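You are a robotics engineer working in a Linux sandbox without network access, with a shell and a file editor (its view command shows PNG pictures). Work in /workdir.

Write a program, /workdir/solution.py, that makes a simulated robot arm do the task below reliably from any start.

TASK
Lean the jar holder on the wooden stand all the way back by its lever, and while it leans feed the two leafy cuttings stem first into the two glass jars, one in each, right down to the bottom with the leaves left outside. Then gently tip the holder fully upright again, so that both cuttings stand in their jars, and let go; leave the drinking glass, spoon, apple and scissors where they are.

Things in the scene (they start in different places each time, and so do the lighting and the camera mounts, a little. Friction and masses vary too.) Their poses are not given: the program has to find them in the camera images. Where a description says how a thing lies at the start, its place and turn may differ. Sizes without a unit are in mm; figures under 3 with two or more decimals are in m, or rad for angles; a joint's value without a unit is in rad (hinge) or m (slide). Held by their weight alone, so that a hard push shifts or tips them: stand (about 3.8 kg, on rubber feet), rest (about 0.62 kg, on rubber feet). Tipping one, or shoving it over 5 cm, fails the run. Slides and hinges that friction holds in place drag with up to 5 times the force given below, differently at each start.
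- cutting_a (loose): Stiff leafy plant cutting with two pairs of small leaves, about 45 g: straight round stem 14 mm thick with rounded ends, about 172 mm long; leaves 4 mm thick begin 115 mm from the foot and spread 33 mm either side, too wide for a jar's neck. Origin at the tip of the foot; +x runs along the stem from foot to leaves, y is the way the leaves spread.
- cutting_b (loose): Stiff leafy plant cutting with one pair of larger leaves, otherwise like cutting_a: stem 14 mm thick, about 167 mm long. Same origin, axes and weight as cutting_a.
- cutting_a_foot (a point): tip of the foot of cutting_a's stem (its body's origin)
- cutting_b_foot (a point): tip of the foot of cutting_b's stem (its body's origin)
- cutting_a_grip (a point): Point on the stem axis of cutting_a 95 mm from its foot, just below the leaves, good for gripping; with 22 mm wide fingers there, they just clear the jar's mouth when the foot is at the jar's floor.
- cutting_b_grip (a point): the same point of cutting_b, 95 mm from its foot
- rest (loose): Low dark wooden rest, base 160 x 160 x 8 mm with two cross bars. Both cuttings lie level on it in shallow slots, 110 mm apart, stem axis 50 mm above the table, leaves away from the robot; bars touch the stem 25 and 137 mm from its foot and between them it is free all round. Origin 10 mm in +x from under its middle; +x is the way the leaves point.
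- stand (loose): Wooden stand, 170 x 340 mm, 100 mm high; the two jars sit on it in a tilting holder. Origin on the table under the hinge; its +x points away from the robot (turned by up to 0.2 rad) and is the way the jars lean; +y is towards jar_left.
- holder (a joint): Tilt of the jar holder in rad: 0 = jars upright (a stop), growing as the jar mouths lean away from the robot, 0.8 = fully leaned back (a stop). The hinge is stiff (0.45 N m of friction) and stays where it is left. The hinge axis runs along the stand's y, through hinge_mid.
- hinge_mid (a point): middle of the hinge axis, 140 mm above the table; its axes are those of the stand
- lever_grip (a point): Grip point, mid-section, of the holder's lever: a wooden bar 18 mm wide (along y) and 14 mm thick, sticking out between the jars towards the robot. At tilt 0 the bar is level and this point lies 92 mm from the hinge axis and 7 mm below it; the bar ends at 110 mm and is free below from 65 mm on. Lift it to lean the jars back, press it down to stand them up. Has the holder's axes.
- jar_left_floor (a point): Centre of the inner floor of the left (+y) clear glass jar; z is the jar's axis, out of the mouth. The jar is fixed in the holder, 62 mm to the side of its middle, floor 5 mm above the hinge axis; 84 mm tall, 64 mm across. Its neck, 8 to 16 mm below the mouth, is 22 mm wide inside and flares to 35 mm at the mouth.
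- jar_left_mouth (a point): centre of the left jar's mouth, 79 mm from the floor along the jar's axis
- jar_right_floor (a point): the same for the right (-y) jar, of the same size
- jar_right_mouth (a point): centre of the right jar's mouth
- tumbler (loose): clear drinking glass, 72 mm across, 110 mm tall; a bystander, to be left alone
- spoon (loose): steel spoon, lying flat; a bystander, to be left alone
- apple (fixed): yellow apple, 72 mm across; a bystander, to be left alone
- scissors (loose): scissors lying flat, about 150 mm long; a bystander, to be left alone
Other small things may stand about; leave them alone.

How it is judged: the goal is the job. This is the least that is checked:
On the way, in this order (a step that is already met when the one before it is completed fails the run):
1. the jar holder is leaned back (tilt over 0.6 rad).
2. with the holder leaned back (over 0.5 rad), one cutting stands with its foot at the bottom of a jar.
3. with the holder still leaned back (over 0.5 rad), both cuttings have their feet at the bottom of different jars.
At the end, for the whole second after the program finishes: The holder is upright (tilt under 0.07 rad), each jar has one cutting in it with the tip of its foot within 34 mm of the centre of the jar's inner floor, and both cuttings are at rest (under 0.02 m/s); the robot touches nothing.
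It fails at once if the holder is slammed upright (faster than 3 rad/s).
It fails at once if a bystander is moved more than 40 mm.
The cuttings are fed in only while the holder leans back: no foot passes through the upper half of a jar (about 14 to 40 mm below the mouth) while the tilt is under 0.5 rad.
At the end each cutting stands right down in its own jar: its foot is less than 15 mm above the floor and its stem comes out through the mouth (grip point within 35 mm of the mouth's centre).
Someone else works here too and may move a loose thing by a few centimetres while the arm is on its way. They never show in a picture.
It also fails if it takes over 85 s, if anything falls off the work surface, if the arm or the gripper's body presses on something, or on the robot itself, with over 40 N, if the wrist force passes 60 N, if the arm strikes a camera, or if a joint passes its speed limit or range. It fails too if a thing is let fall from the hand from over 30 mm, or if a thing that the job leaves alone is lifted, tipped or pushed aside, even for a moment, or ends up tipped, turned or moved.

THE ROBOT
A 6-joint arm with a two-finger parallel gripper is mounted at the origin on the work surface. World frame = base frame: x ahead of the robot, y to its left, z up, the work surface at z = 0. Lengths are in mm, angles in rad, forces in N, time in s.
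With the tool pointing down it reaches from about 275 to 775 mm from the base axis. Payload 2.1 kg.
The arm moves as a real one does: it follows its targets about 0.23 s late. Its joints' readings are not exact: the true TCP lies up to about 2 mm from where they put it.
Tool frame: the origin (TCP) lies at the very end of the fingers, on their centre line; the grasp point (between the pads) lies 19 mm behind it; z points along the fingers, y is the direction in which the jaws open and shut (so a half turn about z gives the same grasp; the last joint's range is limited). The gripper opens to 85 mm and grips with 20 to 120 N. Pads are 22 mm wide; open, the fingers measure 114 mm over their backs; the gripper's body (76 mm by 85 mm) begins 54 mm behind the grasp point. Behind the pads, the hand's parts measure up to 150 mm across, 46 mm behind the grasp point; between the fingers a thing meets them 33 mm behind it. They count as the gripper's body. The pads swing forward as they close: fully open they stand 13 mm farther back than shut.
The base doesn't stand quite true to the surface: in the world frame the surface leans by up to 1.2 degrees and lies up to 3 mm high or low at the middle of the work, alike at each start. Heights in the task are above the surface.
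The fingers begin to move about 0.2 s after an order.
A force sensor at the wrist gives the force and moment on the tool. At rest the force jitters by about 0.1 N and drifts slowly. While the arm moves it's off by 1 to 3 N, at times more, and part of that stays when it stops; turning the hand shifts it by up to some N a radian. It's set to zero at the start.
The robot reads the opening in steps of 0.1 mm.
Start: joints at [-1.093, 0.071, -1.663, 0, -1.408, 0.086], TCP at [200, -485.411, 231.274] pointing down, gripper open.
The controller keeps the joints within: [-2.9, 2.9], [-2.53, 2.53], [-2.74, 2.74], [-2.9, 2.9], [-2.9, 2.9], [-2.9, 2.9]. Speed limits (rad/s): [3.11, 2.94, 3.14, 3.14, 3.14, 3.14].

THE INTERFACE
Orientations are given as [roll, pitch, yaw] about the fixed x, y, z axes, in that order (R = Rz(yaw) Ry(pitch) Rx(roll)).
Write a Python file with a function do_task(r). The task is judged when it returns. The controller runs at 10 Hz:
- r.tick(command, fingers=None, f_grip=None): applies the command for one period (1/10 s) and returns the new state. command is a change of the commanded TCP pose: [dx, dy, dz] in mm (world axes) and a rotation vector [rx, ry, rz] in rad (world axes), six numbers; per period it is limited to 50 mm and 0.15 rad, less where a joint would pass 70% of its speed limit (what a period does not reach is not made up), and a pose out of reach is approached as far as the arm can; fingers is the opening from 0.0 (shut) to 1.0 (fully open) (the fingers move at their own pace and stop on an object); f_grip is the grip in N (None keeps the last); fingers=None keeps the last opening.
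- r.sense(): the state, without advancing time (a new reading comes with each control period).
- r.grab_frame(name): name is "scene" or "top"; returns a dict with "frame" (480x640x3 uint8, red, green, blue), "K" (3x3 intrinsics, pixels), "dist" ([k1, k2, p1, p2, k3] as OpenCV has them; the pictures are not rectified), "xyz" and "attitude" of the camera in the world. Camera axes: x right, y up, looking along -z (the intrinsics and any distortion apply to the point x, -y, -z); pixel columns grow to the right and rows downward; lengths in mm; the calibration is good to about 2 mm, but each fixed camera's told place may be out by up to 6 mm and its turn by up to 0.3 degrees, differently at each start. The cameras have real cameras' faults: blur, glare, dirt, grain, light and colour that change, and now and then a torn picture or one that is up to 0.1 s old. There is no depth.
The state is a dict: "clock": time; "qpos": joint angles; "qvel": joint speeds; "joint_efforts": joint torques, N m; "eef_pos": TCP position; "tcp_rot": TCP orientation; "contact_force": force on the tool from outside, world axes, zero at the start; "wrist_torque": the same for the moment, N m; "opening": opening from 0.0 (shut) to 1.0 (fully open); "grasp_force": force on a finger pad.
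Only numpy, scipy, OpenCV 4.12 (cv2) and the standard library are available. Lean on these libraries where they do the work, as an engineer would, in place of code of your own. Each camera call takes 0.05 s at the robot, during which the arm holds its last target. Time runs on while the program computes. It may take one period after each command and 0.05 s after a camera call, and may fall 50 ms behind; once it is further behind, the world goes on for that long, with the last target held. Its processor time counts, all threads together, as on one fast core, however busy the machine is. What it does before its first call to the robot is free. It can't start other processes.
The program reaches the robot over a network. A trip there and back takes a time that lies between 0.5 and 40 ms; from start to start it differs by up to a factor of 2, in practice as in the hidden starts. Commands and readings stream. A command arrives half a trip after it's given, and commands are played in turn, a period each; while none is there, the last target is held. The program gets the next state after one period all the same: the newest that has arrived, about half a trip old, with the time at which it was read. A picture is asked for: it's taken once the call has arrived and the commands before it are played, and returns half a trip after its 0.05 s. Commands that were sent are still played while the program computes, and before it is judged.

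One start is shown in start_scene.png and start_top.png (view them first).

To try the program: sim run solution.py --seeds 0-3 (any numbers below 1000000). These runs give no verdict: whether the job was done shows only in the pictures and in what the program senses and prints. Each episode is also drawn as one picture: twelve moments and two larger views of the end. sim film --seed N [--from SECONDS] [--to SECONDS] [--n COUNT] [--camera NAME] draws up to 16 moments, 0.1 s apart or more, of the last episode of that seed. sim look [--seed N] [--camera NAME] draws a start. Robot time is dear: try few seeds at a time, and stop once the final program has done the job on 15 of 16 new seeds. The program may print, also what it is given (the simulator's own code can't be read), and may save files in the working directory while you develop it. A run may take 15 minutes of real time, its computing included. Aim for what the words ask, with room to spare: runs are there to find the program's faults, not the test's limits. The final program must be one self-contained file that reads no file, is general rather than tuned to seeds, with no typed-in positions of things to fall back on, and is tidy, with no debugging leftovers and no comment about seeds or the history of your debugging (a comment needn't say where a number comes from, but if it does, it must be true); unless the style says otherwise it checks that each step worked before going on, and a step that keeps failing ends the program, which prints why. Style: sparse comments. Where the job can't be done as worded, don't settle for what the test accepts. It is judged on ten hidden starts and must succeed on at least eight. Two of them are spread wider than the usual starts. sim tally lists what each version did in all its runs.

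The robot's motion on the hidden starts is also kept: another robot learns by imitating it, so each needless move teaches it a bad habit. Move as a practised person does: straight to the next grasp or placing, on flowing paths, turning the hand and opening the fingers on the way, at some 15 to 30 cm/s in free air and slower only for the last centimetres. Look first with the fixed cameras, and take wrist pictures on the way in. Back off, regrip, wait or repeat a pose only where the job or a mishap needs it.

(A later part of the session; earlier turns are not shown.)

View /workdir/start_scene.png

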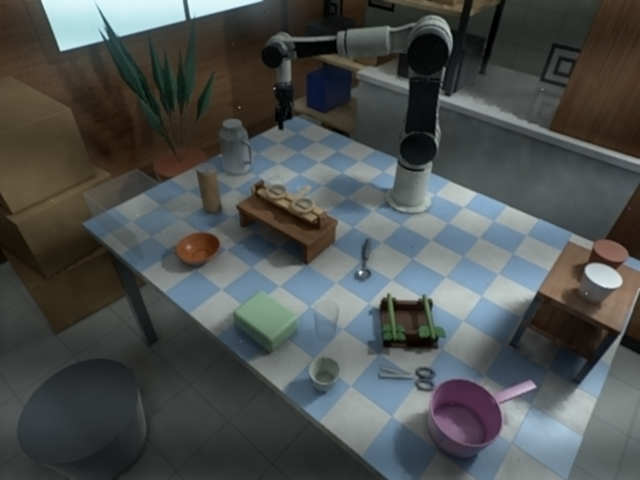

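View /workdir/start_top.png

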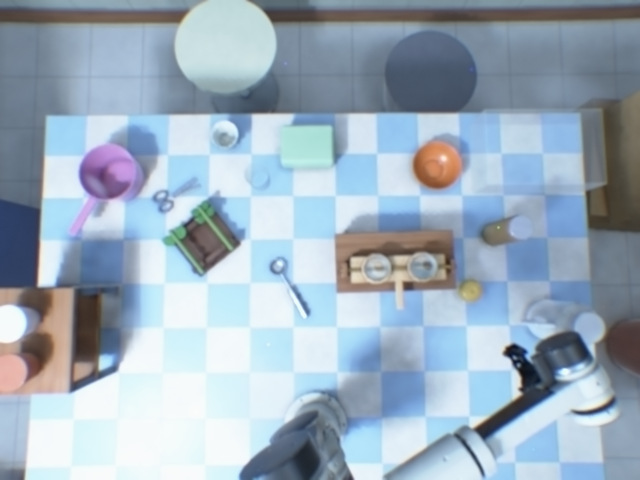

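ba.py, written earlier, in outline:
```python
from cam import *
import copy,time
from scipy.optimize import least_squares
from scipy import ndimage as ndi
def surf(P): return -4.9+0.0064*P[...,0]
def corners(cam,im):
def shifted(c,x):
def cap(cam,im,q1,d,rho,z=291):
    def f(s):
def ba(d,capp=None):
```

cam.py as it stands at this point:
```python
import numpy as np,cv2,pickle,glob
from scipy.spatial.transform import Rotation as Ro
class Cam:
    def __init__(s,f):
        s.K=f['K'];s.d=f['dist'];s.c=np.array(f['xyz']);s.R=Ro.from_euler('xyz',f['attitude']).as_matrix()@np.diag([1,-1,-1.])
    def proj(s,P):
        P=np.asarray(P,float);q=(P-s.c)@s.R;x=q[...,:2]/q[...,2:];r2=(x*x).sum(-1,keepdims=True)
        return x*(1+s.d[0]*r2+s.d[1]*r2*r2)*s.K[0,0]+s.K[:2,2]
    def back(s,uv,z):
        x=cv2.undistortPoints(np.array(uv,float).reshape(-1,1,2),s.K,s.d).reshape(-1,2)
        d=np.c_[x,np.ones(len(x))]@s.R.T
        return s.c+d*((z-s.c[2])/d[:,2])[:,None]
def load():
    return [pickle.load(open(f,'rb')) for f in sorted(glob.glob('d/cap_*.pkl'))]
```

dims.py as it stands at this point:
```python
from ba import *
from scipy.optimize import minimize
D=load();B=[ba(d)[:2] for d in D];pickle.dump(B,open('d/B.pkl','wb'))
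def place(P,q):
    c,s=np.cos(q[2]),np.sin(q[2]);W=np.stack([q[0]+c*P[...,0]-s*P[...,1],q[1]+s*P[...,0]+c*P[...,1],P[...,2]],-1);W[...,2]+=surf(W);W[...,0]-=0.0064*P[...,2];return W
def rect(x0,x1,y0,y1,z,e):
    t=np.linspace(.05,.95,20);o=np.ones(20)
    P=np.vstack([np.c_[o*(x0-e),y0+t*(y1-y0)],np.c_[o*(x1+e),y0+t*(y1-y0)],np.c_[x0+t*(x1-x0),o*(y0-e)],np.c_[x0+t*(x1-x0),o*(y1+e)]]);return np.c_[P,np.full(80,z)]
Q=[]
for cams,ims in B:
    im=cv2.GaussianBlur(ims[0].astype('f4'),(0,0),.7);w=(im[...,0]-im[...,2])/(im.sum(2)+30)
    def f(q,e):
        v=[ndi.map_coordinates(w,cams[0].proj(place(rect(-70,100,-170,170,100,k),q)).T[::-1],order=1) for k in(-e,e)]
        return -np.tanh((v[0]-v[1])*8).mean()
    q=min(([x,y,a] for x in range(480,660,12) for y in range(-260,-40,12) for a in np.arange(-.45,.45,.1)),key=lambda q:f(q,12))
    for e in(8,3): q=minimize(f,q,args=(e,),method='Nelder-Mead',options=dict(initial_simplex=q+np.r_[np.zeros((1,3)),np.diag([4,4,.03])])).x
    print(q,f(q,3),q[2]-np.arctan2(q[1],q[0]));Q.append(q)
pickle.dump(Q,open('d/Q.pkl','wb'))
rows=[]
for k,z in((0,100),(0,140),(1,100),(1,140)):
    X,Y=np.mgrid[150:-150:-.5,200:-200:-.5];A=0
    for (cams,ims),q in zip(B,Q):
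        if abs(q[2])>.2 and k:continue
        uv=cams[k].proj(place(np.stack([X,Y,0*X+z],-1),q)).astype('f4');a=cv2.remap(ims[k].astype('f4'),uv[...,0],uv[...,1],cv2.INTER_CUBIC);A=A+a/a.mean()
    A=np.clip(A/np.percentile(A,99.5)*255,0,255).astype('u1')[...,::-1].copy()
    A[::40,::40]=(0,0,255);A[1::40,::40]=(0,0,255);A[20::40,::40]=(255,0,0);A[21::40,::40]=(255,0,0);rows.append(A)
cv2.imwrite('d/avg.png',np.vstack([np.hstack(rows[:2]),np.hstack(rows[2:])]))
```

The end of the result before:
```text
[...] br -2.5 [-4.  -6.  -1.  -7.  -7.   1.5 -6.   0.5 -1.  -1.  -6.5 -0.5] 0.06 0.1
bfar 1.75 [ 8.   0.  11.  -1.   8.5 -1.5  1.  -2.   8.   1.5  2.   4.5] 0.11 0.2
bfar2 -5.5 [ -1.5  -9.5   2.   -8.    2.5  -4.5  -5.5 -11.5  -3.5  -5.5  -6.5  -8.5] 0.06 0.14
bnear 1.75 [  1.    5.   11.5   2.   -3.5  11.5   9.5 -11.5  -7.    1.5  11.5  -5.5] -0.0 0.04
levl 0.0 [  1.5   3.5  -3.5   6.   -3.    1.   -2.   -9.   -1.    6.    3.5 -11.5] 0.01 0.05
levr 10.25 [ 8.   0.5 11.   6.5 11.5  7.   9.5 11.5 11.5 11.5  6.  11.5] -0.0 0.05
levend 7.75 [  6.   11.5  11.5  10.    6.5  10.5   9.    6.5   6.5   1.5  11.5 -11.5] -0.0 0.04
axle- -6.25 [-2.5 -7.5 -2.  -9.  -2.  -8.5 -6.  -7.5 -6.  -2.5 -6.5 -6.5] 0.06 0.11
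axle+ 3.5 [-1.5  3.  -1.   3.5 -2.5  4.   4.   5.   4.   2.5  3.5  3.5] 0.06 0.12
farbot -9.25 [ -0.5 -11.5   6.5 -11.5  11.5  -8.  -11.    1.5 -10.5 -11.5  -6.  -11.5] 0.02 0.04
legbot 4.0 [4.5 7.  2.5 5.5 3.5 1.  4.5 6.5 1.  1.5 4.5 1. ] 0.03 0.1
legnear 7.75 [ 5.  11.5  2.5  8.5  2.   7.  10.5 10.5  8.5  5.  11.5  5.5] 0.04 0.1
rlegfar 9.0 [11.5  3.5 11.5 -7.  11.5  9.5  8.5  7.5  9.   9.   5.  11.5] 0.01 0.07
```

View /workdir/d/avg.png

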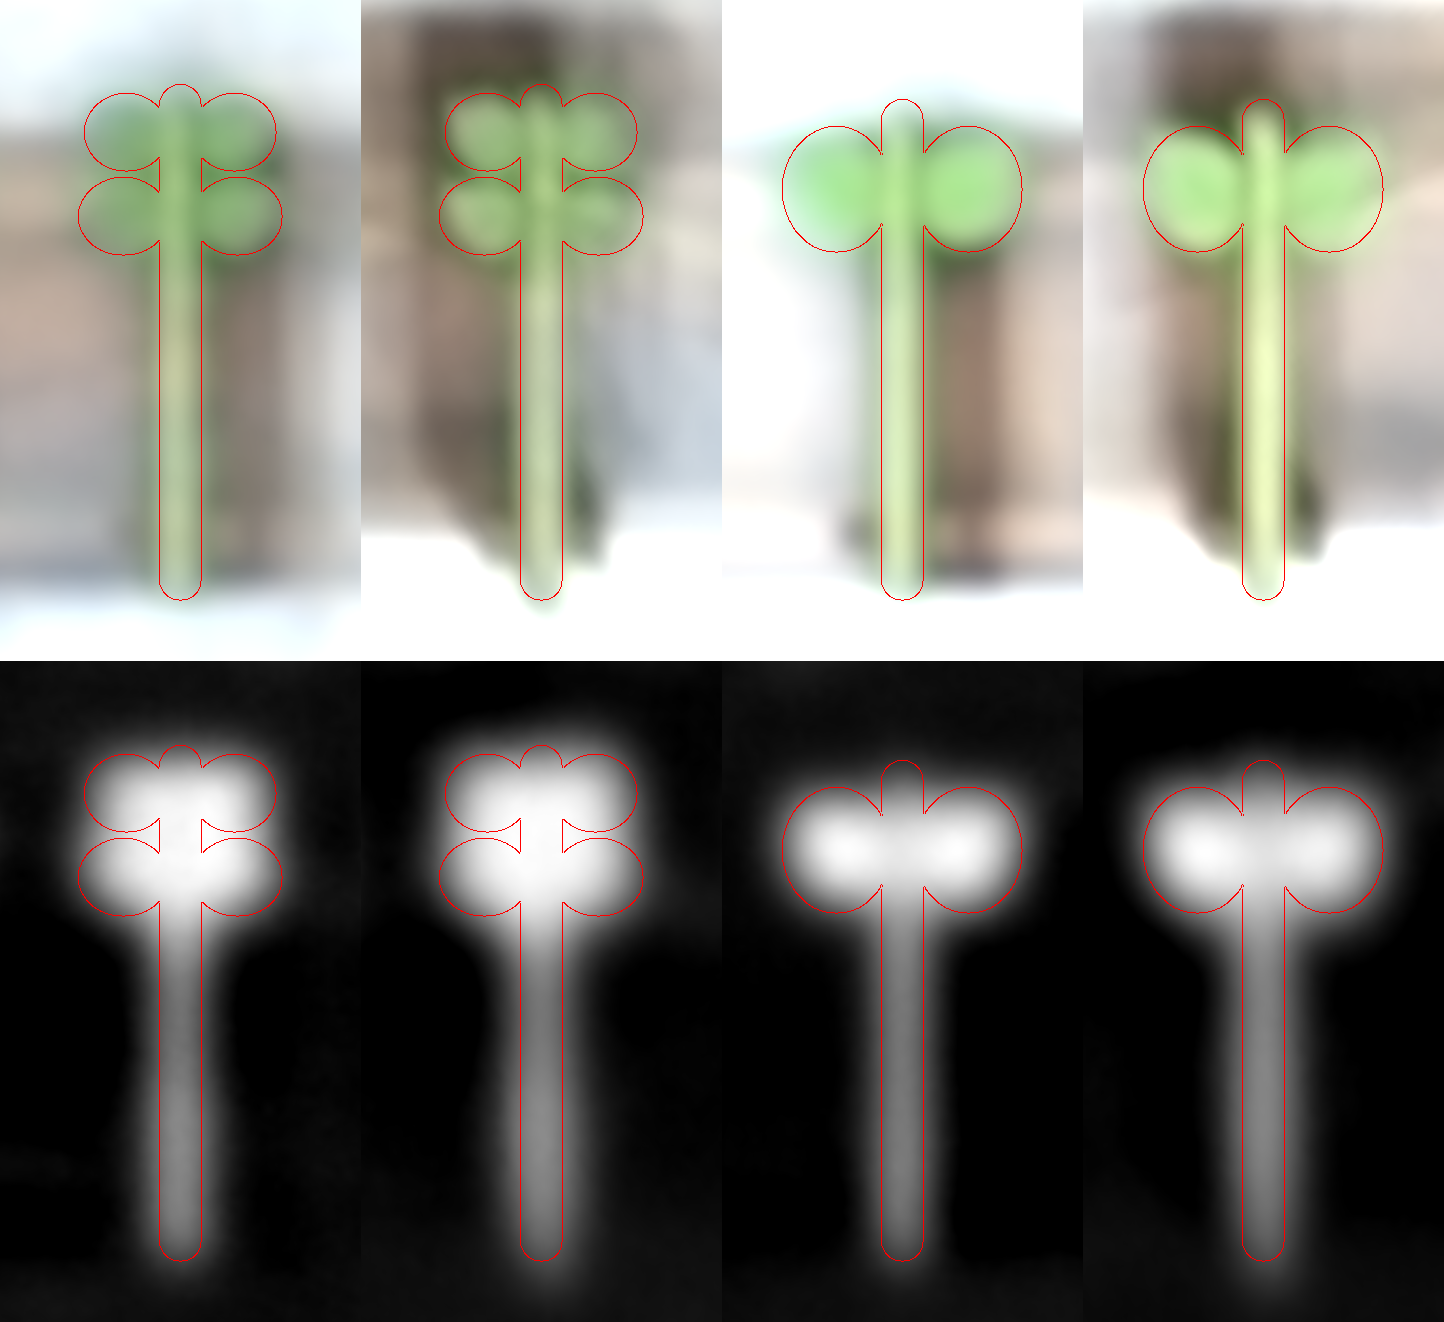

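```bash
cd /workdir; cat > dims3.py <<'E'
from ba import *
from scipy.optimize import minimize
B=pickle.load(open('d/B.pkl','rb'));Q=pickle.load(open('d/Q.pkl','rb'))
def place(P,q):
    c,s=np.cos(q[2]),np.sin(q[2]);W=np.stack([q[0]+c*P[...,0]-s*P[...,1],q[1]+s*P[...,0]+c*P[...,1],P[...,2]],-1);W[...,2]+=surf(W);W[...,0]-=0.0064*P[...,2];return W
def samp(cam,im,P):
    uv=cam.proj(P).astype('f4');return cv2.remap(im,uv[...,0],uv[...,1],cv2.INTER_CUBIC)
def wb(cam,im):
    X,Y=np.mgrid[150:800:15.,-450:450:15.];im=im.astype('f4')@np.float32([.3,.59,.11]);return cv2.GaussianBlur(im/np.percentile(samp(cam,im,np.stack([X,Y,0*X],-1)),80).astype('f4'),(0,0),.6)
W=[[wb(c,i) for c,i in zip(*b)] for b in B]
E=[ # name cams p0 p1 normal sign use
('far',(0,),(100,-160,100),(100,160,100),(1,0,0),0,1),
('near',(0,),(-70,20,100),(-70,165,100),(-1,0,0),0,1),
('nearR',(0,),(-70,-20,100),(-70,-165,100),(-1,0,0),0,1),
('left',(0,),(-60,170,100),(90,170,100),(0,1,0),0,1),
('right',(0,1),(20,-170,100),(90,-170,100),(0,-1,0),0,1),
('right2',(0,),(-65,-170,100),(20,-170,100),(0,-1,0),0,1),
('nearS',(1,),(-70,125,100),(-70,165,100),(-1,0,0),0,1),
('farS',(1,),(100,-160,100),(100,160,100),(1,0,0),1,1),
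('leftS',(1,),(-60,170,100),(90,170,100),(0,1,0),0,0),
('bl',(0,1),(8,130,140),(25,130,140),(0,1,0),1,0),
('bl2',(0,),(-30,130,140),(-8,130,140),(0,1,0),1,0),
('br',(0,1),(8,-130,140),(25,-130,140),(0,-1,0),1,0),
('bfar',(0,1),(32,-15,140),(32,15,140),(1,0,0),1,0),
('bfarL',(0,1),(32,102,140),(32,125,140),(1,0,0),1,0),
('bfarall',(1,),(32,-120,140),(32,120,140),(1,0,0),1,0),
('bnear',(0,),(-38,100,140),(-38,125,140),(-1,0,0),1,0),
('bnearR',(0,),(-38,-100,140),(-38,-125,140),(-1,0,0),1,0),
('levl',(0,),(-65,9,140),(-45,9,140),(0,1,0),1,0),
('levr',(0,),(-65,-9,140),(-45,-9,140),(0,-1,0),1,0),
('levend',(0,1),(-110,-4,140),(-110,4,140),(-1,0,0),0,0),
('axle-',(0,1),(-4,-15,140),(-4,15,140),(1,0,0),1,0),
('axle+',(0,1),(4,-15,140),(4,15,140),(-1,0,0),1,0),
('farbot',(1,),(100,-120,86),(100,120,86),(0,0,-1),0,0),
('legbot',(1,),(-50,164,0),(80,164,0),(0,1,0),-1,0),
('legnear',(1,),(-65,164,10),(-65,164,70),(-1,0,0),-1,0),
]
def resp(cam,im,q,e,o):
    L=np.linalg.norm(np.subtract(e[2],e[3]));P=np.linspace(e[2],e[3],int(L/5)+2)[None]+o[:,None,None]*np.array(e[4]);d=1.5*np.array(e[4])
    g=samp(cam,im,place(P-d,q))-samp(cam,im,place(P+d,q));g=g*e[5] if e[5] else abs(g)
    return np.tanh(g/.1)
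Q2=[]
for (cams,_),ims,q in zip(B,W,Q):
    def f(q,cs,o):return -sum(resp(cams[c],ims[c],q,e,o).mean(0).sum() for e in E if e[6] for c in e[1] if c in cs)
    nm=lambda q,cs,o:minimize(f,q,args=(cs,o),method='Nelder-Mead',options=dict(initial_simplex=np.array(q)+np.r_[np.zeros((1,3)),np.diag([2,2,.015])],xatol=.02,fatol=.01))
    q1=nm(q,(0,),np.arange(-4,5,2.)).x;r=nm(q1,(0,),np.zeros(1));r2=nm(r.x,(1,),np.zeros(1));print((r.x-q)*[1,1,100],(r2.x-r.x)*[1,1,100],r.fun,r2.fun);Q2.append(r.x)
o=np.arange(-9,9.1,.25)
for e in E:
    for c in e[1]:
        r=np.array([resp(b[0][c],w[c],q,e,o).mean(1) for b,w,q in zip(B,W,Q2)]);print(e[0],c,np.median(o[r.argmax(1)]),o[r.argmax(1)],r.max(1).mean().round(2))
rows=[]
for k,z in((0,100),(0,140),(1,100),(1,140)):
    X,Y=np.mgrid[150:-150:-.5,200:-200:-.5];A=0
    for (cams,ims),q in zip(B,Q2):
        if abs(q[2])>.2 and k:continue
        a=samp(cams[k],ims[k].astype('f4'),place(np.stack([X,Y,0*X+z],-1),q));A=A+a/a.mean()
    A=np.clip(A/np.percentile(A,99.5)*255,0,255).astype('u1')[...,::-1].copy()
    A[::40,::40]=(0,0,255);A[1::40,::40]=(0,0,255);A[20::40,::40]=(255,0,0);A[21::40,::40]=(255,0,0);rows.append(A)
cv2.imwrite('d/avg.png',np.vstack([np.hstack(rows[:2]),np.hstack(rows[2:])]))
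E
python3 dims3.py
```

View /workdir/d/avg.png

```text
[ 2.77 -0.12  0.94] [ 2.    2.33 -1.28] -101.72514343261719 -53.00803756713867
[-1.63  2.19  0.2 ] [-0.72  2.76 -0.49] -95.9691390991211 -67.01599884033203
[ 3.61 -2.93  0.22] [ 2.16  2.06 -1.01] -115.20965576171875 -37.778717041015625
[-0.56  2.02  0.09] [0.41 2.6  0.04] -76.1651611328125 -63.96892547607422
[ 4.33 -0.66 -0.5 ] [-0.82  3.98 -2.02] -109.09650421142578 -15.27000904083252
[ 0.47 -0.3  -1.21] [-1.22  2.88 -0.34] -122.07752227783203 -37.658546447753906
[-0.43  0.55  0.1 ] [-0.95  3.91 -0.91] -81.33799743652344 -49.44825744628906
[-1.79 -3.1   0.25] [-2.19  2.02 -0.84] -108.59463500976562 -64.392333984375
[-2.1  -3.08  0.62] [-0.28  3.6  -0.73] -99.4664306640625 -49.594940185546875
[-0.08 -0.13  1.22] [-0.76  3.36 -1.34] -80.57562255859375 -56.41041564941406
[-2.19  1.13 -0.91] [-0.34  3.84  0.17] -79.72673034667969 -60.033302307128906
[-0.77 -4.01  0.76] [-0.79  3.4  -0.17] -104.23941040039062 -48.18739318847656
far 0 -0.75 [-0.25 -0.25 -1.    0.5  -1.25 -0.75 -0.75 -0.75  9.   -1.    9.   -1.  ] 0.39
near 0 -0.375 [ 9.    0.   -1.75 -0.25 -1.5  -0.5  -0.75 -0.5   0.    0.   -0.25 -1.  ] 0.59
nearR 0 -0.75 [-1.5   0.25 -1.25  0.75 -1.25 -1.    0.   -0.25 -0.75 -0.75 -0.5  -1.  ] 0.59
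left 0 -0.75 [-0.75 -1.25 -1.25 -0.25 -1.   -0.25 -0.5  -0.25 -0.5  -0.75 -0.75 -1.25] 0.65
right 0 -0.875 [-0.5  -1.25 -0.75  9.   -0.75 -1.   -1.   -0.5  -1.    0.   -1.   -2.  ] 0.5
right 1 -2.75 [-1.5  -2.5  -3.   -2.   -3.25 -1.5  -3.   -1.25 -3.   -1.5  -3.   -3.25] 0.64
right2 0 -0.625 [-0.5   0.   -0.75 -3.25 -3.5   0.75 -0.25 -0.25 -0.75 -1.    9.   -1.25] 0.43
nearS 1 -2.125 [-4.25 -1.75 -1.75 -0.75 -3.   -0.5  -3.25 -2.5  -1.75 -3.25 -1.5  -3.25] 0.73
farS 1 -0.5 [ 1.75 -0.25  2.25 -0.75 -0.25 -1.   -1.75 -1.5  -0.25 -2.5  -0.25 -1.75] 0.49
leftS 1 2.875 [ 9.    7.5   7.5   2.5   1.75  9.    3.25  0.75  9.   -1.25 -5.25  0.75] 0.32
bl 0 0.625 [ 1.25  0.25  1.    1.    0.75 -1.    0.75 -0.75  0.75 -2.5   0.5  -1.5 ] 0.83
bl 1 3.0 [3.   0.5  5.   2.25 3.75 0.25 3.   0.25 3.   2.75 3.25 3.5 ] 0.85
bl2 0 1.0 [ 2.25  0.5   1.5   2.    1.   -1.25  1.   -0.75  1.25 -2.5   1.25 -1.75] 0.81
br 0 -1.0 [-1.75 -1.   -1.   -1.5  -1.25  1.   -0.5   0.   -1.5   0.25 -1.5  -0.5 ] 0.81
br 1 -2.125 [-3.25 -2.   -1.75 -2.25 -6.5   0.5  -3.   -0.25 -2.   -1.5  -3.   -3.  ] 0.71
bfar 0 -3.375 [-2.5  -3.25 -2.25 -2.5  -3.   -3.75 -3.5  -3.25 -3.75 -3.5  -3.5  -5.  ] 0.75
bfar 1 2.5 [5.75 1.   6.75 0.5  4.5  0.   2.25 0.   8.75 1.5  2.75 6.25] 0.78
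bfarL 0 -3.25 [-3.5  -3.   -2.25 -2.5  -2.75 -3.   -4.   -3.   -3.5  -3.5  -4.5  -5.25] 0.76
bfarL 1 1.625 [ 5.    1.    4.5  -0.5   5.25  7.    0.25  0.5   1.5   0.    2.    1.75] 0.82
bfarall 1 5.625 [ 6.25  6.75  6.5  -1.25  5.    7.25  4.25  2.25  9.   -0.5   7.25  2.25] 0.59
bnear 0 3.0 [-0.25  3.25  1.    3.75  1.    5.5   5.    4.25  2.75  2.75  4.75  2.25] 0.72
bnearR 0 3.5 [3.25 3.75 3.25 3.5  1.75 2.75 5.   5.5  3.25 5.75 3.5  5.25] 0.65
levl 0 1.625 [ 2.25  1.75  1.5   2.    1.75 -1.5   0.75 -0.25  2.25 -2.    2.25 -2.5 ] 0.84
levr 0 0.875 [0.5  0.5  0.   1.   1.25 0.75 1.75 1.25 0.25 2.5  1.25 0.75] 0.82
levend 0 5.625 [-1.    7.25  0.75  4.5   0.25  9.    5.25  6.    7.    2.5   7.    7.5 ] 0.4
levend 1 7.125 [ 7.    8.75 -8.5   4.75  9.   -4.    0.25  9.    9.    7.5  -9.    7.25] 0.24
axle- 0 -8.25 [-6.75 -8.   -6.75 -8.25 -8.25 -9.   -9.    0.   -9.   -8.75 -8.75  0.75] 0.54
axle- 1 -5.75 [-6.   -6.25 -5.75 -8.5  -4.5  -9.   -5.75 -4.75 -5.   -2.5  -4.5  -6.75] 0.53
axle+ 0 0.25 [-1.25  0.25  2.5  -1.    3.    1.25  1.5  -0.75  0.25  1.    0.   -1.5 ] 0.46
axle+ 1 2.125 [0.5  1.75 2.25 2.75 1.75 5.   2.75 2.   1.5  3.   1.25 2.25] 0.53
farbot 1 -9.0 [-9.   -9.   -9.   -9.    3.5  -9.   -9.    5.5   5.75  4.75 -9.    5.5 ] 0.3
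legbot 1 0.5 [ 1.25  1.    0.75  0.   -0.75 -2.    0.75  5.5   0.25 -2.25  0.    1.75] 0.64
legnear 1 -2.0 [-0.75 -3.75 -1.5  -0.75 -2.75 -4.75  0.   -2.   -0.5  -4.5  -2.   -2.  ] 0.72
```

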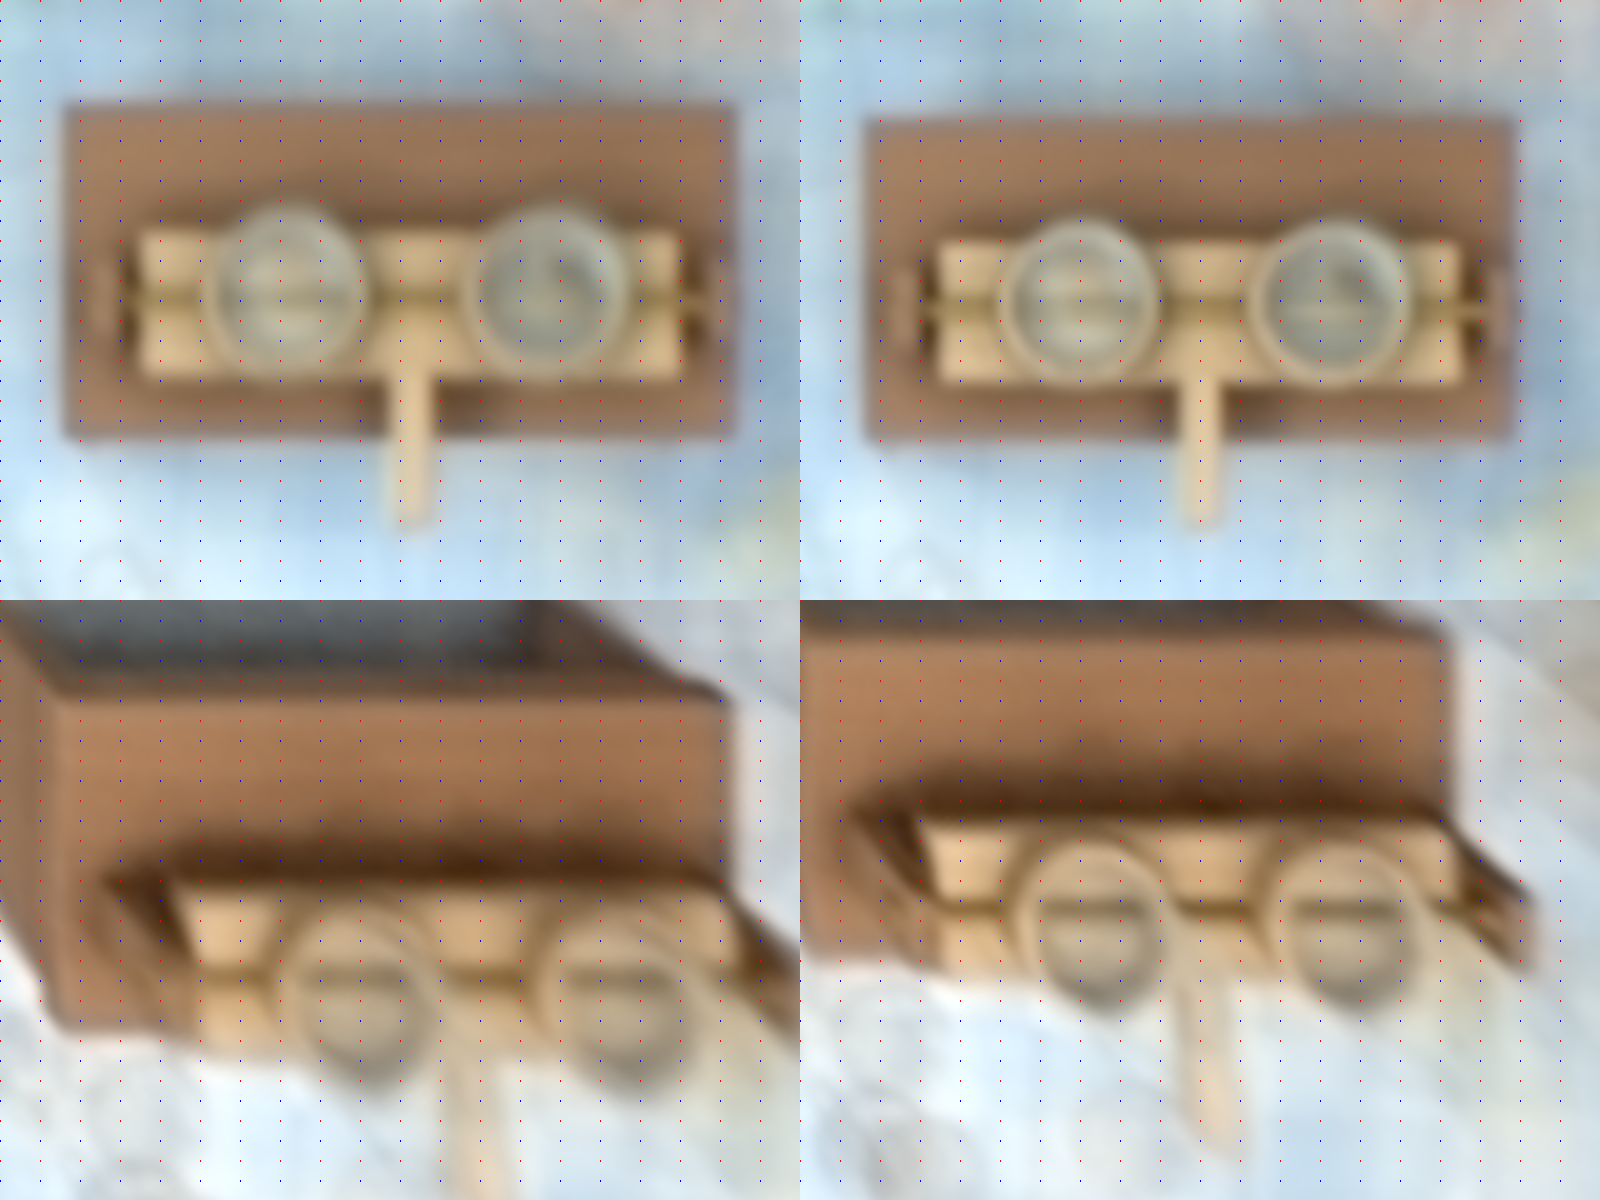

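```bash
cd /workdir; cat > vis.py <<'E'
"""Lean the jar holder back, feed a cutting into each jar, and stand the holder up again.

Lengths are in mm. A thing's pose is (x, y, yaw); the hand's is (x, y, z, yaw, pitch).
"""
import copy

import cv2
import numpy as np
from scipy import ndimage
from scipy.interpolate import BSpline
from scipy.optimize import least_squares
from scipy.spatial.transform import Rotation

cv2.setNumThreads(1)

SURFACE_Z0, SURFACE_SLOPE = -4.9, 0.0064  # the work surface in the base frame: z = z0 + slope * x
HINGE_Z, LEANED = 140.0, 0.8
LEVER = np.array([-92.0, 0.0, -7.0])
LEVER_WIDTH = 18.0
JAR_Y, JAR_FLOOR, JAR_MOUTH = 62.0, 5.0, 84.0
STEM_Z, STEM_WIDTH, STEM_GRIP = 50.0, 14.0, 97.0
WORK_CENTRE, WORK_HALF = (500.0, 0.0), (300.0, 560.0)


class Failure(Exception):
    pass


def place(points, pose):
    """World coordinates of points fixed in a thing that stands on the surface."""
    points, pose = np.asarray(points), np.asarray(pose)
    x, y, z = points[..., 0], points[..., 1], points[..., 2]
    c, s = np.cos(pose[..., 2]), np.sin(pose[..., 2])
    wx, wy = pose[..., 0] + c * x - s * y, pose[..., 1] + s * x + c * y
    return np.stack([wx - SURFACE_SLOPE * z, wy, z + SURFACE_Z0 + SURFACE_SLOPE * wx], -1)


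def tilted(points, tilt):
    """Stand coordinates of points fixed in the holder."""
    return Rotation.from_euler("y", tilt).apply(points) + [0, 0, HINGE_Z]


def plane(centre, half, step, z):
    x, y = np.mgrid[-half[0]:half[0] + 1e-6:step, -half[1]:half[1] + 1e-6:step]
    return place(np.stack([x, y, np.full_like(x, z)], -1), [centre[0], centre[1], 0.0])


# ---------------------------------------------------------------- cameras

class Camera:
    def __init__(self, shot):
        self.K, self.dist = np.array(shot["K"], float), np.array(shot["dist"], float)
        self.origin = np.array(shot["xyz"], float)
        self.axes = Rotation.from_euler("xyz", shot["attitude"]).as_matrix() * [1, -1, -1]

    def nudged(self, change):
        other = copy.copy(self)
        other.origin = self.origin + change[:3]
        other.axes = Rotation.from_rotvec(change[3:] / 1000).as_matrix() @ self.axes
        return other

    def project(self, points):
        # As cv2.projectPoints, whose Jacobians make it too slow for the searches here.
        p = (points.reshape(-1, 3) - self.origin) @ self.axes
        x, y = p[:, 0] / p[:, 2], p[:, 1] / p[:, 2]
        k1, k2, p1, p2, k3 = self.dist
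        r2 = x * x + y * y
        gain = 1 + r2 * (k1 + r2 * (k2 + r2 * k3)) + 2 * (p1 * y + p2 * x)
        u = self.K[0, 0] * (x * gain + p2 * r2) + self.K[0, 2]
        v = self.K[1, 1] * (y * gain + p1 * r2) + self.K[1, 2]
        return np.stack([u, v], -1).reshape(points.shape[:-1] + (2,))

    def onto_table(self, pixels):
        rays = cv2.undistortPoints(pixels[:, None], self.K, self.dist)[:, 0]
        rays = np.c_[rays, np.ones(len(rays))] @ self.axes.T
        return self.origin[:2] - rays[:, :2] * self.origin[2] / rays[:, 2:]

    def sample(self, image, points):
        pixels = self.project(points).astype(np.float32)
        return cv2.remap(image, pixels, None, cv2.INTER_LINEAR, borderMode=cv2.BORDER_REPLICATE)


def chequer_corners(camera, frame):
    grid = plane((400, 0), (550, 800), 5, 0)
    red = cv2.GaussianBlur(frame[..., 0].astype(np.float32), (0, 0), 0.8)
    flat = cv2.blur(camera.sample(np.log(red + 8), grid), (5, 5))
    a, b, c, d = (np.roll(flat, shift, (0, 1)) for shift in ((4, 4), (-4, -4), (4, -4), (-4, 4)))
    saddle = cv2.GaussianBlur(abs(a + b - c - d) / 2 - 1.5 * (abs(a - b) + abs(c - d)), (0, 0), 1)
    pixels = camera.project(grid[(saddle == ndimage.maximum_filter(saddle, 15)) & (saddle > 0.03)])
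    pixels = pixels[((pixels > 8) & (pixels < np.array(red.shape[::-1]) - 9)).all(1)].astype(np.float32)
    if len(pixels) == 0:
        return pixels
    stop = (cv2.TERM_CRITERIA_EPS + cv2.TERM_CRITERIA_COUNT, 30, 0.005)
    return cv2.cornerSubPix(red, pixels[:, None], (5, 5), (-1, -1), stop)[:, 0]


def align_cameras(cameras, frames):
    """Bundle-adjust the told camera poses on the table's chequer, of unknown pitch and place."""
    pixels = [chequer_corners(c, f) for c, f in zip(cameras, frames)]
    if min(map(len, pixels)) < 12:
        return cameras
    spots = [c.onto_table(p) - WORK_CENTRE for c, p in zip(cameras, pixels)]
    pitches = np.arange(80, 200, 0.25)
    waves = np.exp(2j * np.pi * np.vstack(spots) / pitches[:, None, None]).mean(1)
    best = abs(waves).argmax(0)
    pitch = pitches[best]
    phase = np.angle(waves[best, [0, 1]]) / (2 * np.pi) * pitch
    cells = [np.round((s - phase) / pitch) for s in spots]
    good = [abs(s - phase - c * pitch).max(1) < 20 for s, c in zip(spots, cells)]
    if min(g.sum() for g in good) < 12:
        return cameras

    def residuals(x):
        out = [x[:12] / np.tile([3.5, 3.5, 3.5, 2.5, 2.5, 2.5], 2)]
        for k, camera in enumerate(cameras):
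            corners = np.pad(cells[k][good[k]] * x[12:14], ((0, 0), (0, 1)))
            seen = camera.nudged(x[6 * k:6 * k + 6]).project(place(corners, x[14:] * [1, 1, 1e-3]))
            miss = (seen - pixels[k][good[k]]).ravel() / 0.3
            out.append(miss / (1 + miss * miss / 4) ** 0.35)
        return np.concatenate(out)

    x = least_squares(residuals, np.r_[np.zeros(12), pitch, phase + WORK_CENTRE, 0], method="lm", ftol=1e-4).x
    return [camera.nudged(x[6 * k:6 * k + 6]) for k, camera in enumerate(cameras)]


class View:
    """A picture, balanced on the table's white and split into the cues that the models use."""

    def __init__(self, name, camera, frame):
        self.name, self.camera = name, camera
        rgb = cv2.GaussianBlur(frame.astype(np.float32), (0, 0), 0.6)
        table = camera.sample(rgb, plane(WORK_CENTRE, (300, 450), 20, 0)).reshape(-1, 3)
        r, g, b = (plain / np.float32(white) for plain, white in zip(cv2.split(rgb), np.percentile(table, 80, 0)))
        self.light = (0.3 * r + 0.59 * g + 0.11 * b) ** 2
        self.green = g - (r + b) / 2
        self.wood = np.clip((r - b) / (r + b + 0.1), -0.02, 0.1)


# ---------------------------------------------------------------- finding things

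def match(view, cue, shape, z, centre, half, yaws, step, reach):
    """Correlate a flat shape with a cue, rectified at height z. Returns scores and poses on a grid."""
    n = int(reach / step)
    grid = plane(centre, np.add(half, n * step), step, z)
    flat = view.camera.sample(cue, grid)
    u, v = np.mgrid[-n:n + 1, -n:n + 1] * step
    scores = []
    for yaw in yaws:
        c, s = np.cos(yaw), np.sin(yaw)
        template = cv2.GaussianBlur(shape(c * u + s * v, c * v - s * u).astype(np.float32), (0, 0), 4.5 / step)
        scores.append(cv2.matchTemplate(flat, template, cv2.TM_CCOEFF_NORMED))
    poses = grid[n:-n, n:-n].copy()
    poses[..., 2] = yaws[np.argmax(scores, 0)]
    return np.max(scores, 0), poses


def climb(score, pose, step, levels, span=1):
    """Maximise a vectorised score over ever finer grids of poses."""
    ticks = np.arange(-span, span + 1)
    moves = np.stack(np.meshgrid(ticks, ticks, ticks), -1).reshape(-1, 3) * step
    for _ in range(levels):
        values = score((pose + moves)[:, None])
        pose, moves = pose + moves[values.argmax()], moves * 0.6
    return pose, values.max()


def cutting_shape(x, y, kind):
    """Greenness of a cutting seen from above, about its grip point."""
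    length, leaves = ((172, ((128, 19, 13, 15), (156, 18, 13, 14))), (167, ((137, 22, 21, 18),)))[kind]
    x = x + STEM_GRIP
    shape = 0.8 * (np.hypot(x - np.clip(x, 7, length - 7), y) < STEM_WIDTH / 2)
    for cx, cy, rx, ry in leaves:
        shape[np.hypot((x - cx) / rx, (abs(y) - cy) / ry) < 1] = 1
    return shape


def cutting_model(kind):
    x, y = np.mgrid[-115:96.0, -48:49.0]
    shape = cv2.GaussianBlur(cutting_shape(x, y, kind), (0, 0), 4.5)
    keep = (x % 4 == 0) & (y % 4 == 0) & ((abs(y) <= 24) | (x > 5))
    weights = shape[keep] - shape[keep].mean()
    return np.c_[x[keep], y[keep], np.full(keep.sum(), STEM_Z)], weights / np.linalg.norm(weights)


CUTTING_MODELS = [cutting_model(0), cutting_model(1)]


def fit_cutting(views, pose, kind):
    points, weights = CUTTING_MODELS[kind]

    def score(poses):
        seen = np.array([view.camera.sample(view.green, place(points, poses)) for view in views])
        seen -= seen.mean(-1, keepdims=True)
        return (seen @ weights / (np.linalg.norm(seen, axis=-1) + 1e-6)).mean(0)

    return climb(score, pose, np.array([3, 3, 0.05]), 6)


def find_cuttings(views):
    """The (pose, kind) of both cuttings."""
    def pair(x, y):
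        return sum(cutting_shape(x, abs(y) - 55, kind) for kind in (0, 1))

    scores, poses = match(views[0], views[0].green, pair, STEM_Z, WORK_CENTRE, WORK_HALF,
                          np.arange(-1.2, 1.21, 0.08), 5, 125)
    middle = poses[np.unravel_index(scores.argmax(), scores.shape)]
    found = []
    for side in (-55, 55):
        guess = np.r_[place([0, side, 0], middle)[:2], middle[2]]
        fits = [fit_cutting(views, guess, kind) for kind in (0, 1)]
        kind = int(fits[1][1] > fits[0][1])
        if fits[kind][1] < 0.65:
            return None
        found.append((fits[kind][0], kind))
    return found


def track_cutting(view, pose, kind):
    scores, poses = match(view, view.green, lambda x, y: cutting_shape(x, y, kind), STEM_Z, pose, (70, 70),
                          pose[2] + np.arange(-0.4, 0.41, 0.1), 5, 105)
    scores = scores - 0.002 * np.linalg.norm(poses[..., :2] - pose[:2], axis=-1)
    return fit_cutting([view], poses[np.unravel_index(scores.argmax(), scores.shape)], kind)


def stand_edges(name, tilt):
    """Points on the stand's edges that a camera sees, their normals, and +1 where the inside is the
    brighter side, -1 where it is the darker, 0 where it may be either."""
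    fixed = [((-65, -170, 100), (100, -170, 100), (0, -1, 0), 0) if name == "top" else
             ((30, -170, 100), (100, -170, 100), (0, -1, 0), 0)]
    holder = [((x0, y, 0), (x1, y, 0), (0, np.sign(y), 0), 1) for y in (-130, 130) for x0, x1 in ((-32, -8), (8, 32))]
    if name == "top":
        fixed += [((-65, 170, 100), (100, 170, 100), (0, 1, 0), 0),
                  ((105, -165, 100), (105, 165, 100), (1, 0, 0), 0),
                  ((-65, -165, 100), (-65, 165, 100), (-1, 0, 0), 0)]
        holder += [((35, y0, 0), (35, y1, 0), (1, 0, 0), 1) for y0, y1 in ((-126, -100), (-20, 20), (100, 126))]
        holder += [((-62, y, 0), (-40, y, 0), (0, np.sign(y), 0), 1) for y in (-9, 9)]
    else:
        fixed += [((105, -165, 100), (105, 165, 100), (1, 0, 0), 1),
                  ((-65, 125, 100), (-65, 168, 100), (-1, 0, 0), -1),
                  ((-50, 164, 0), (90, 164, 0), (0, 1, 0), -1),
                  ((-58, 164, 8), (-58, 164, 72), (-1, 0, 0), -1)]
        holder = holder[1:] + [((35, -126, 0), (35, 126, 0), (1, 0, 0), 1)] * int(tilt > 0.4)
        fixed += [((x, y0, HINGE_Z), (x, y1, HINGE_Z), (np.sign(x), 0, 0), -1)
                  for x in (-4, 4) for y0, y1 in ((-82, -42), (-18, 18), (42, 82), (104, 126))]
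    turn = Rotation.from_euler("y", tilt)
    fixed += [(tilted(a, tilt), tilted(b, tilt), turn.apply(n), sign) for a, b, n, sign in holder]
    rows = [np.r_[p, n, sign] for a, b, n, sign in fixed
            for p in np.linspace(a, b, int(np.linalg.norm(np.subtract(a, b)) / 9) + 2)]
    rows = np.array(rows)
    return rows[:, :3], rows[:, 3:6], rows[:, 6]


STAND_EDGES = {(name, tilt): stand_edges(name, tilt) for name in ("top", "scene") for tilt in (0.0, LEANED)}


def edge_score(views, tilt, width):
    def score(poses):
        votes = []
        for view in views:
            points, normals, signs = STAND_EDGES[view.name, tilt]
            inside, outside = (view.camera.sample(view.light, place(points + side * normals, poses))
                               for side in (-width, width))
            step = np.where(signs == 0, abs(inside - outside), signs * (inside - outside))
            votes.append(step / (abs(step) + 0.06))
        return np.hstack(votes).mean(1)
    return score


def fit_stand(views, pose, tilt):
    pose, _ = climb(edge_score(views, tilt, 4.0), pose, np.array([5, 5, 0.035]), 2, span=2)
    return climb(edge_score(views, tilt, 2.0), pose, np.array([1.8, 1.8, 0.012]), 6)


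def find_stand(views):
    def slab(x, y):
        return ((abs(x - 20) < 85) & (abs(y) < 170)) | ((abs(x + 85) < 30) & (abs(y) < 9))

    scores, poses = match(views[0], views[0].wood, slab, 100, WORK_CENTRE, WORK_HALF,
                          np.arange(-0.9, 0.91, 0.06), 8, 200)
    pose, score = fit_stand(views, poses[np.unravel_index(scores.argmax(), scores.shape)], 0.0)
    return pose if score > 0.2 else None


def track_stand(view, pose, tilt):
    x, y, yaw = np.meshgrid(np.arange(-64, 65, 8), np.arange(-64, 65, 8), np.arange(-0.21, 0.22, 0.07))
    poses = pose + np.c_[x.ravel(), y.ravel(), yaw.ravel()]
    return fit_stand([view], poses[edge_score([view], tilt, 6.0)(poses[:, None]).argmax()], tilt)
E
cat > tv.py <<'E'
from vis import *
from cam import load
import time
np.set_printoptions(precision=2,suppress=True,linewidth=190)
N=('top','scene');k=np.array([1,1,100])
for d in load():
    t=time.time();fr=[np.mean([x['frame'] for x in d[n][:2]],0) for n in N]
    cams=align_cameras([Camera(d[n][0]) for n in N],fr);t1=time.time()
    V=[View(*a) for a in zip(N,cams,fr)];st=find_stand(V);t2=time.time();cu=find_cuttings(V);t3=time.time()
    v=View('scene',cams[1],d['scene'][2]['frame']);t4=time.time()
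    a=fit_stand(V[:1],st,0.);b=track_stand(v,st+[30,-25,.1],0.);t5=time.time()
    c=[track_cutting(v,p+[20,30,.15],kk) for p,kk in cu];t6=time.time()
    print(st,(a[0]-st)*k,round(a[1],2),(b[0]-st)*k,round(b[1],2),'|',*[(kk,(x[0]-p)*k,round(float(x[1]),2)) for x,(p,kk) in zip(c,cu)],np.hypot(*(cu[0][0]-cu[1][0])[:2]).round(1))
print(np.diff([t,t1,t2,t3,t4,t5,t6]))
E
OMP_NUM_THREADS=1 python3 tv.py
```

```text
Traceback (most recent call last):
  File "/workdir/tv.py", line 8, in <module>
    cams=align_cameras([Camera(d[n][0]) for n in N],fr);t1=time.time()
  File "/workdir/vis.py", line 99, in align_cameras
    pixels = [chequer_corners(c, f) for c, f in zip(cameras, frames)]
              ~~~~~~~~~~~~~~~^^^^^^
  File "/workdir/vis.py", line 94, in chequer_corners
    return cv2.cornerSubPix(red, pixels[:, None], (5, 5), (-1, -1), stop)[:, 0]
           ~~~~~~~~~~~~~~~~^^^^^^^^^^^^^^^^^^^^^^^^^^^^^^^^^^^^^^^^^^^^^^
cv2.error: OpenCV(4.12.0) :-1: error: (-5:Bad argument) in function 'cornerSubPix'
> Overload resolution failed:
>  - Layout of the output array corners is incompatible with cv::Mat
>  - Expected Ptr<cv::UMat> for argument 'corners'
```

```bash
cd /workdir; sed -i 's/cv2.cornerSubPix(red, pixels\[:, None\], /cv2.cornerSubPix(red, pixels.reshape(-1, 1, 2), /' vis.py; OMP_NUM_THREADS=1 python3 tv.py
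```

```text
[ 600.21 -172.37    0.03] [-1.39 -0.02  0.91] 0.57 [ 0.18  1.11 -0.83] 0.59 | (0, array([1.27, 0.23, 1.11]), 0.91) (1, array([ 0.35, -0.21, -0.  ]), 0.94) 109.7
[ 616.96 -101.84    0.21] [-0.51  0.23  0.18] 0.59 [ 0.31 -0.02  0.24] 0.62 | (1, array([-0.09,  0.  ,  0.39]), 0.95) (0, array([0.79, 0.2 , 0.26]), 0.93) 109.2
[574.93 -85.81  -0.1 ] [-0.3  -0.78  0.09] 0.63 [ 0.05  0.36 -0.04] 0.59 | (0, array([ 0.11, -0.16,  0.72]), 0.92) (1, array([-0.55,  0.04,  1.11]), 0.95) 110.7
[ 563.18 -211.72   -0.33] [0.   0.4  0.24] 0.52 [-0.36 -1.16 -0.4 ] 0.56 | (0, array([-1.04, -0.  ,  1.08]), 0.91) (1, array([-0.48, -0.21,  0.26]), 0.95) 110.7
[ 594.87 -206.83   -0.21] [-0.26 -0.4   0.25] 0.59 [0.31 0.09 0.22] 0.36 | (1, array([ 0.37,  0.  , -0.  ]), 0.96) (0, array([-0.12,  0.2 , -0.  ]), 0.94) 110.5
[ 451.63 -226.45    0.06] [0.92 0.65 0.16] 0.64 [-0.69 -0.8  -0.83] 0.41 | (0, array([45.83, 99.02,  1.92]), 0.82) (1, array([-0.81, -1.11,  0.26]), 0.96) 110.2
[ 573.38 -210.74   -0.08] [ 0.   -0.65  0.29] 0.53 [ 0.18  0.92 -0.09] 0.52 | (1, array([-0.32, -0.2 , -0.  ]), 0.95) (0, array([-0.32,  0.43, -0.  ]), 0.94) 110.5
[ 494.38 -138.05    0.26] [-1.12 -1.29  0.87] 0.59 [-1.02  3.04 -1.27] 0.51 | (0, array([0.4 , 0.41, 1.15]), 0.92) (1, array([-0.09,  0.43, -0.  ]), 0.96) 110.2
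[ 486.87 -162.41    0.04] [-0.35  0.14  0.27] 0.57 [ 0.82  0.77 -0.07] 0.54 | (0, array([-0.09, -0.2 ,  1.46]), 0.91) (1, array([ 0.07, -0.62,  0.69]), 0.95) 110.0
[ 538.87 -192.46   -0.4 ] [-1.79  0.14  1.38] 0.51 [ 0.03 -0.19 -0.33] 0.47 | (1, array([0.89, 0.16, 1.46]), 0.93) (0, array([-0.32, -0.06, -0.  ]), 0.94) 110.9
[ 508.95 -242.66    0.04] [-0.39  0.39  0.32] 0.52 [ 0.39  0.11 -0.07] 0.54 | (0, array([-0.81, -0.26, -0.  ]), 0.93) (1, array([-1.73,  0.  ,  1.59]), 0.94) 111.6
[ 529.28 -194.02   -0.02] [ 0.   -0.14  0.94] 0.55 [-0.08  1.86 -1.06] 0.44 | (1, array([-0.55, -0.36, -0.  ]), 0.93) (0, array([-0.32,  0.36,  1.37]), 0.91) 109.8
[0.09 0.05 0.12 0.01 0.33 0.08]
```

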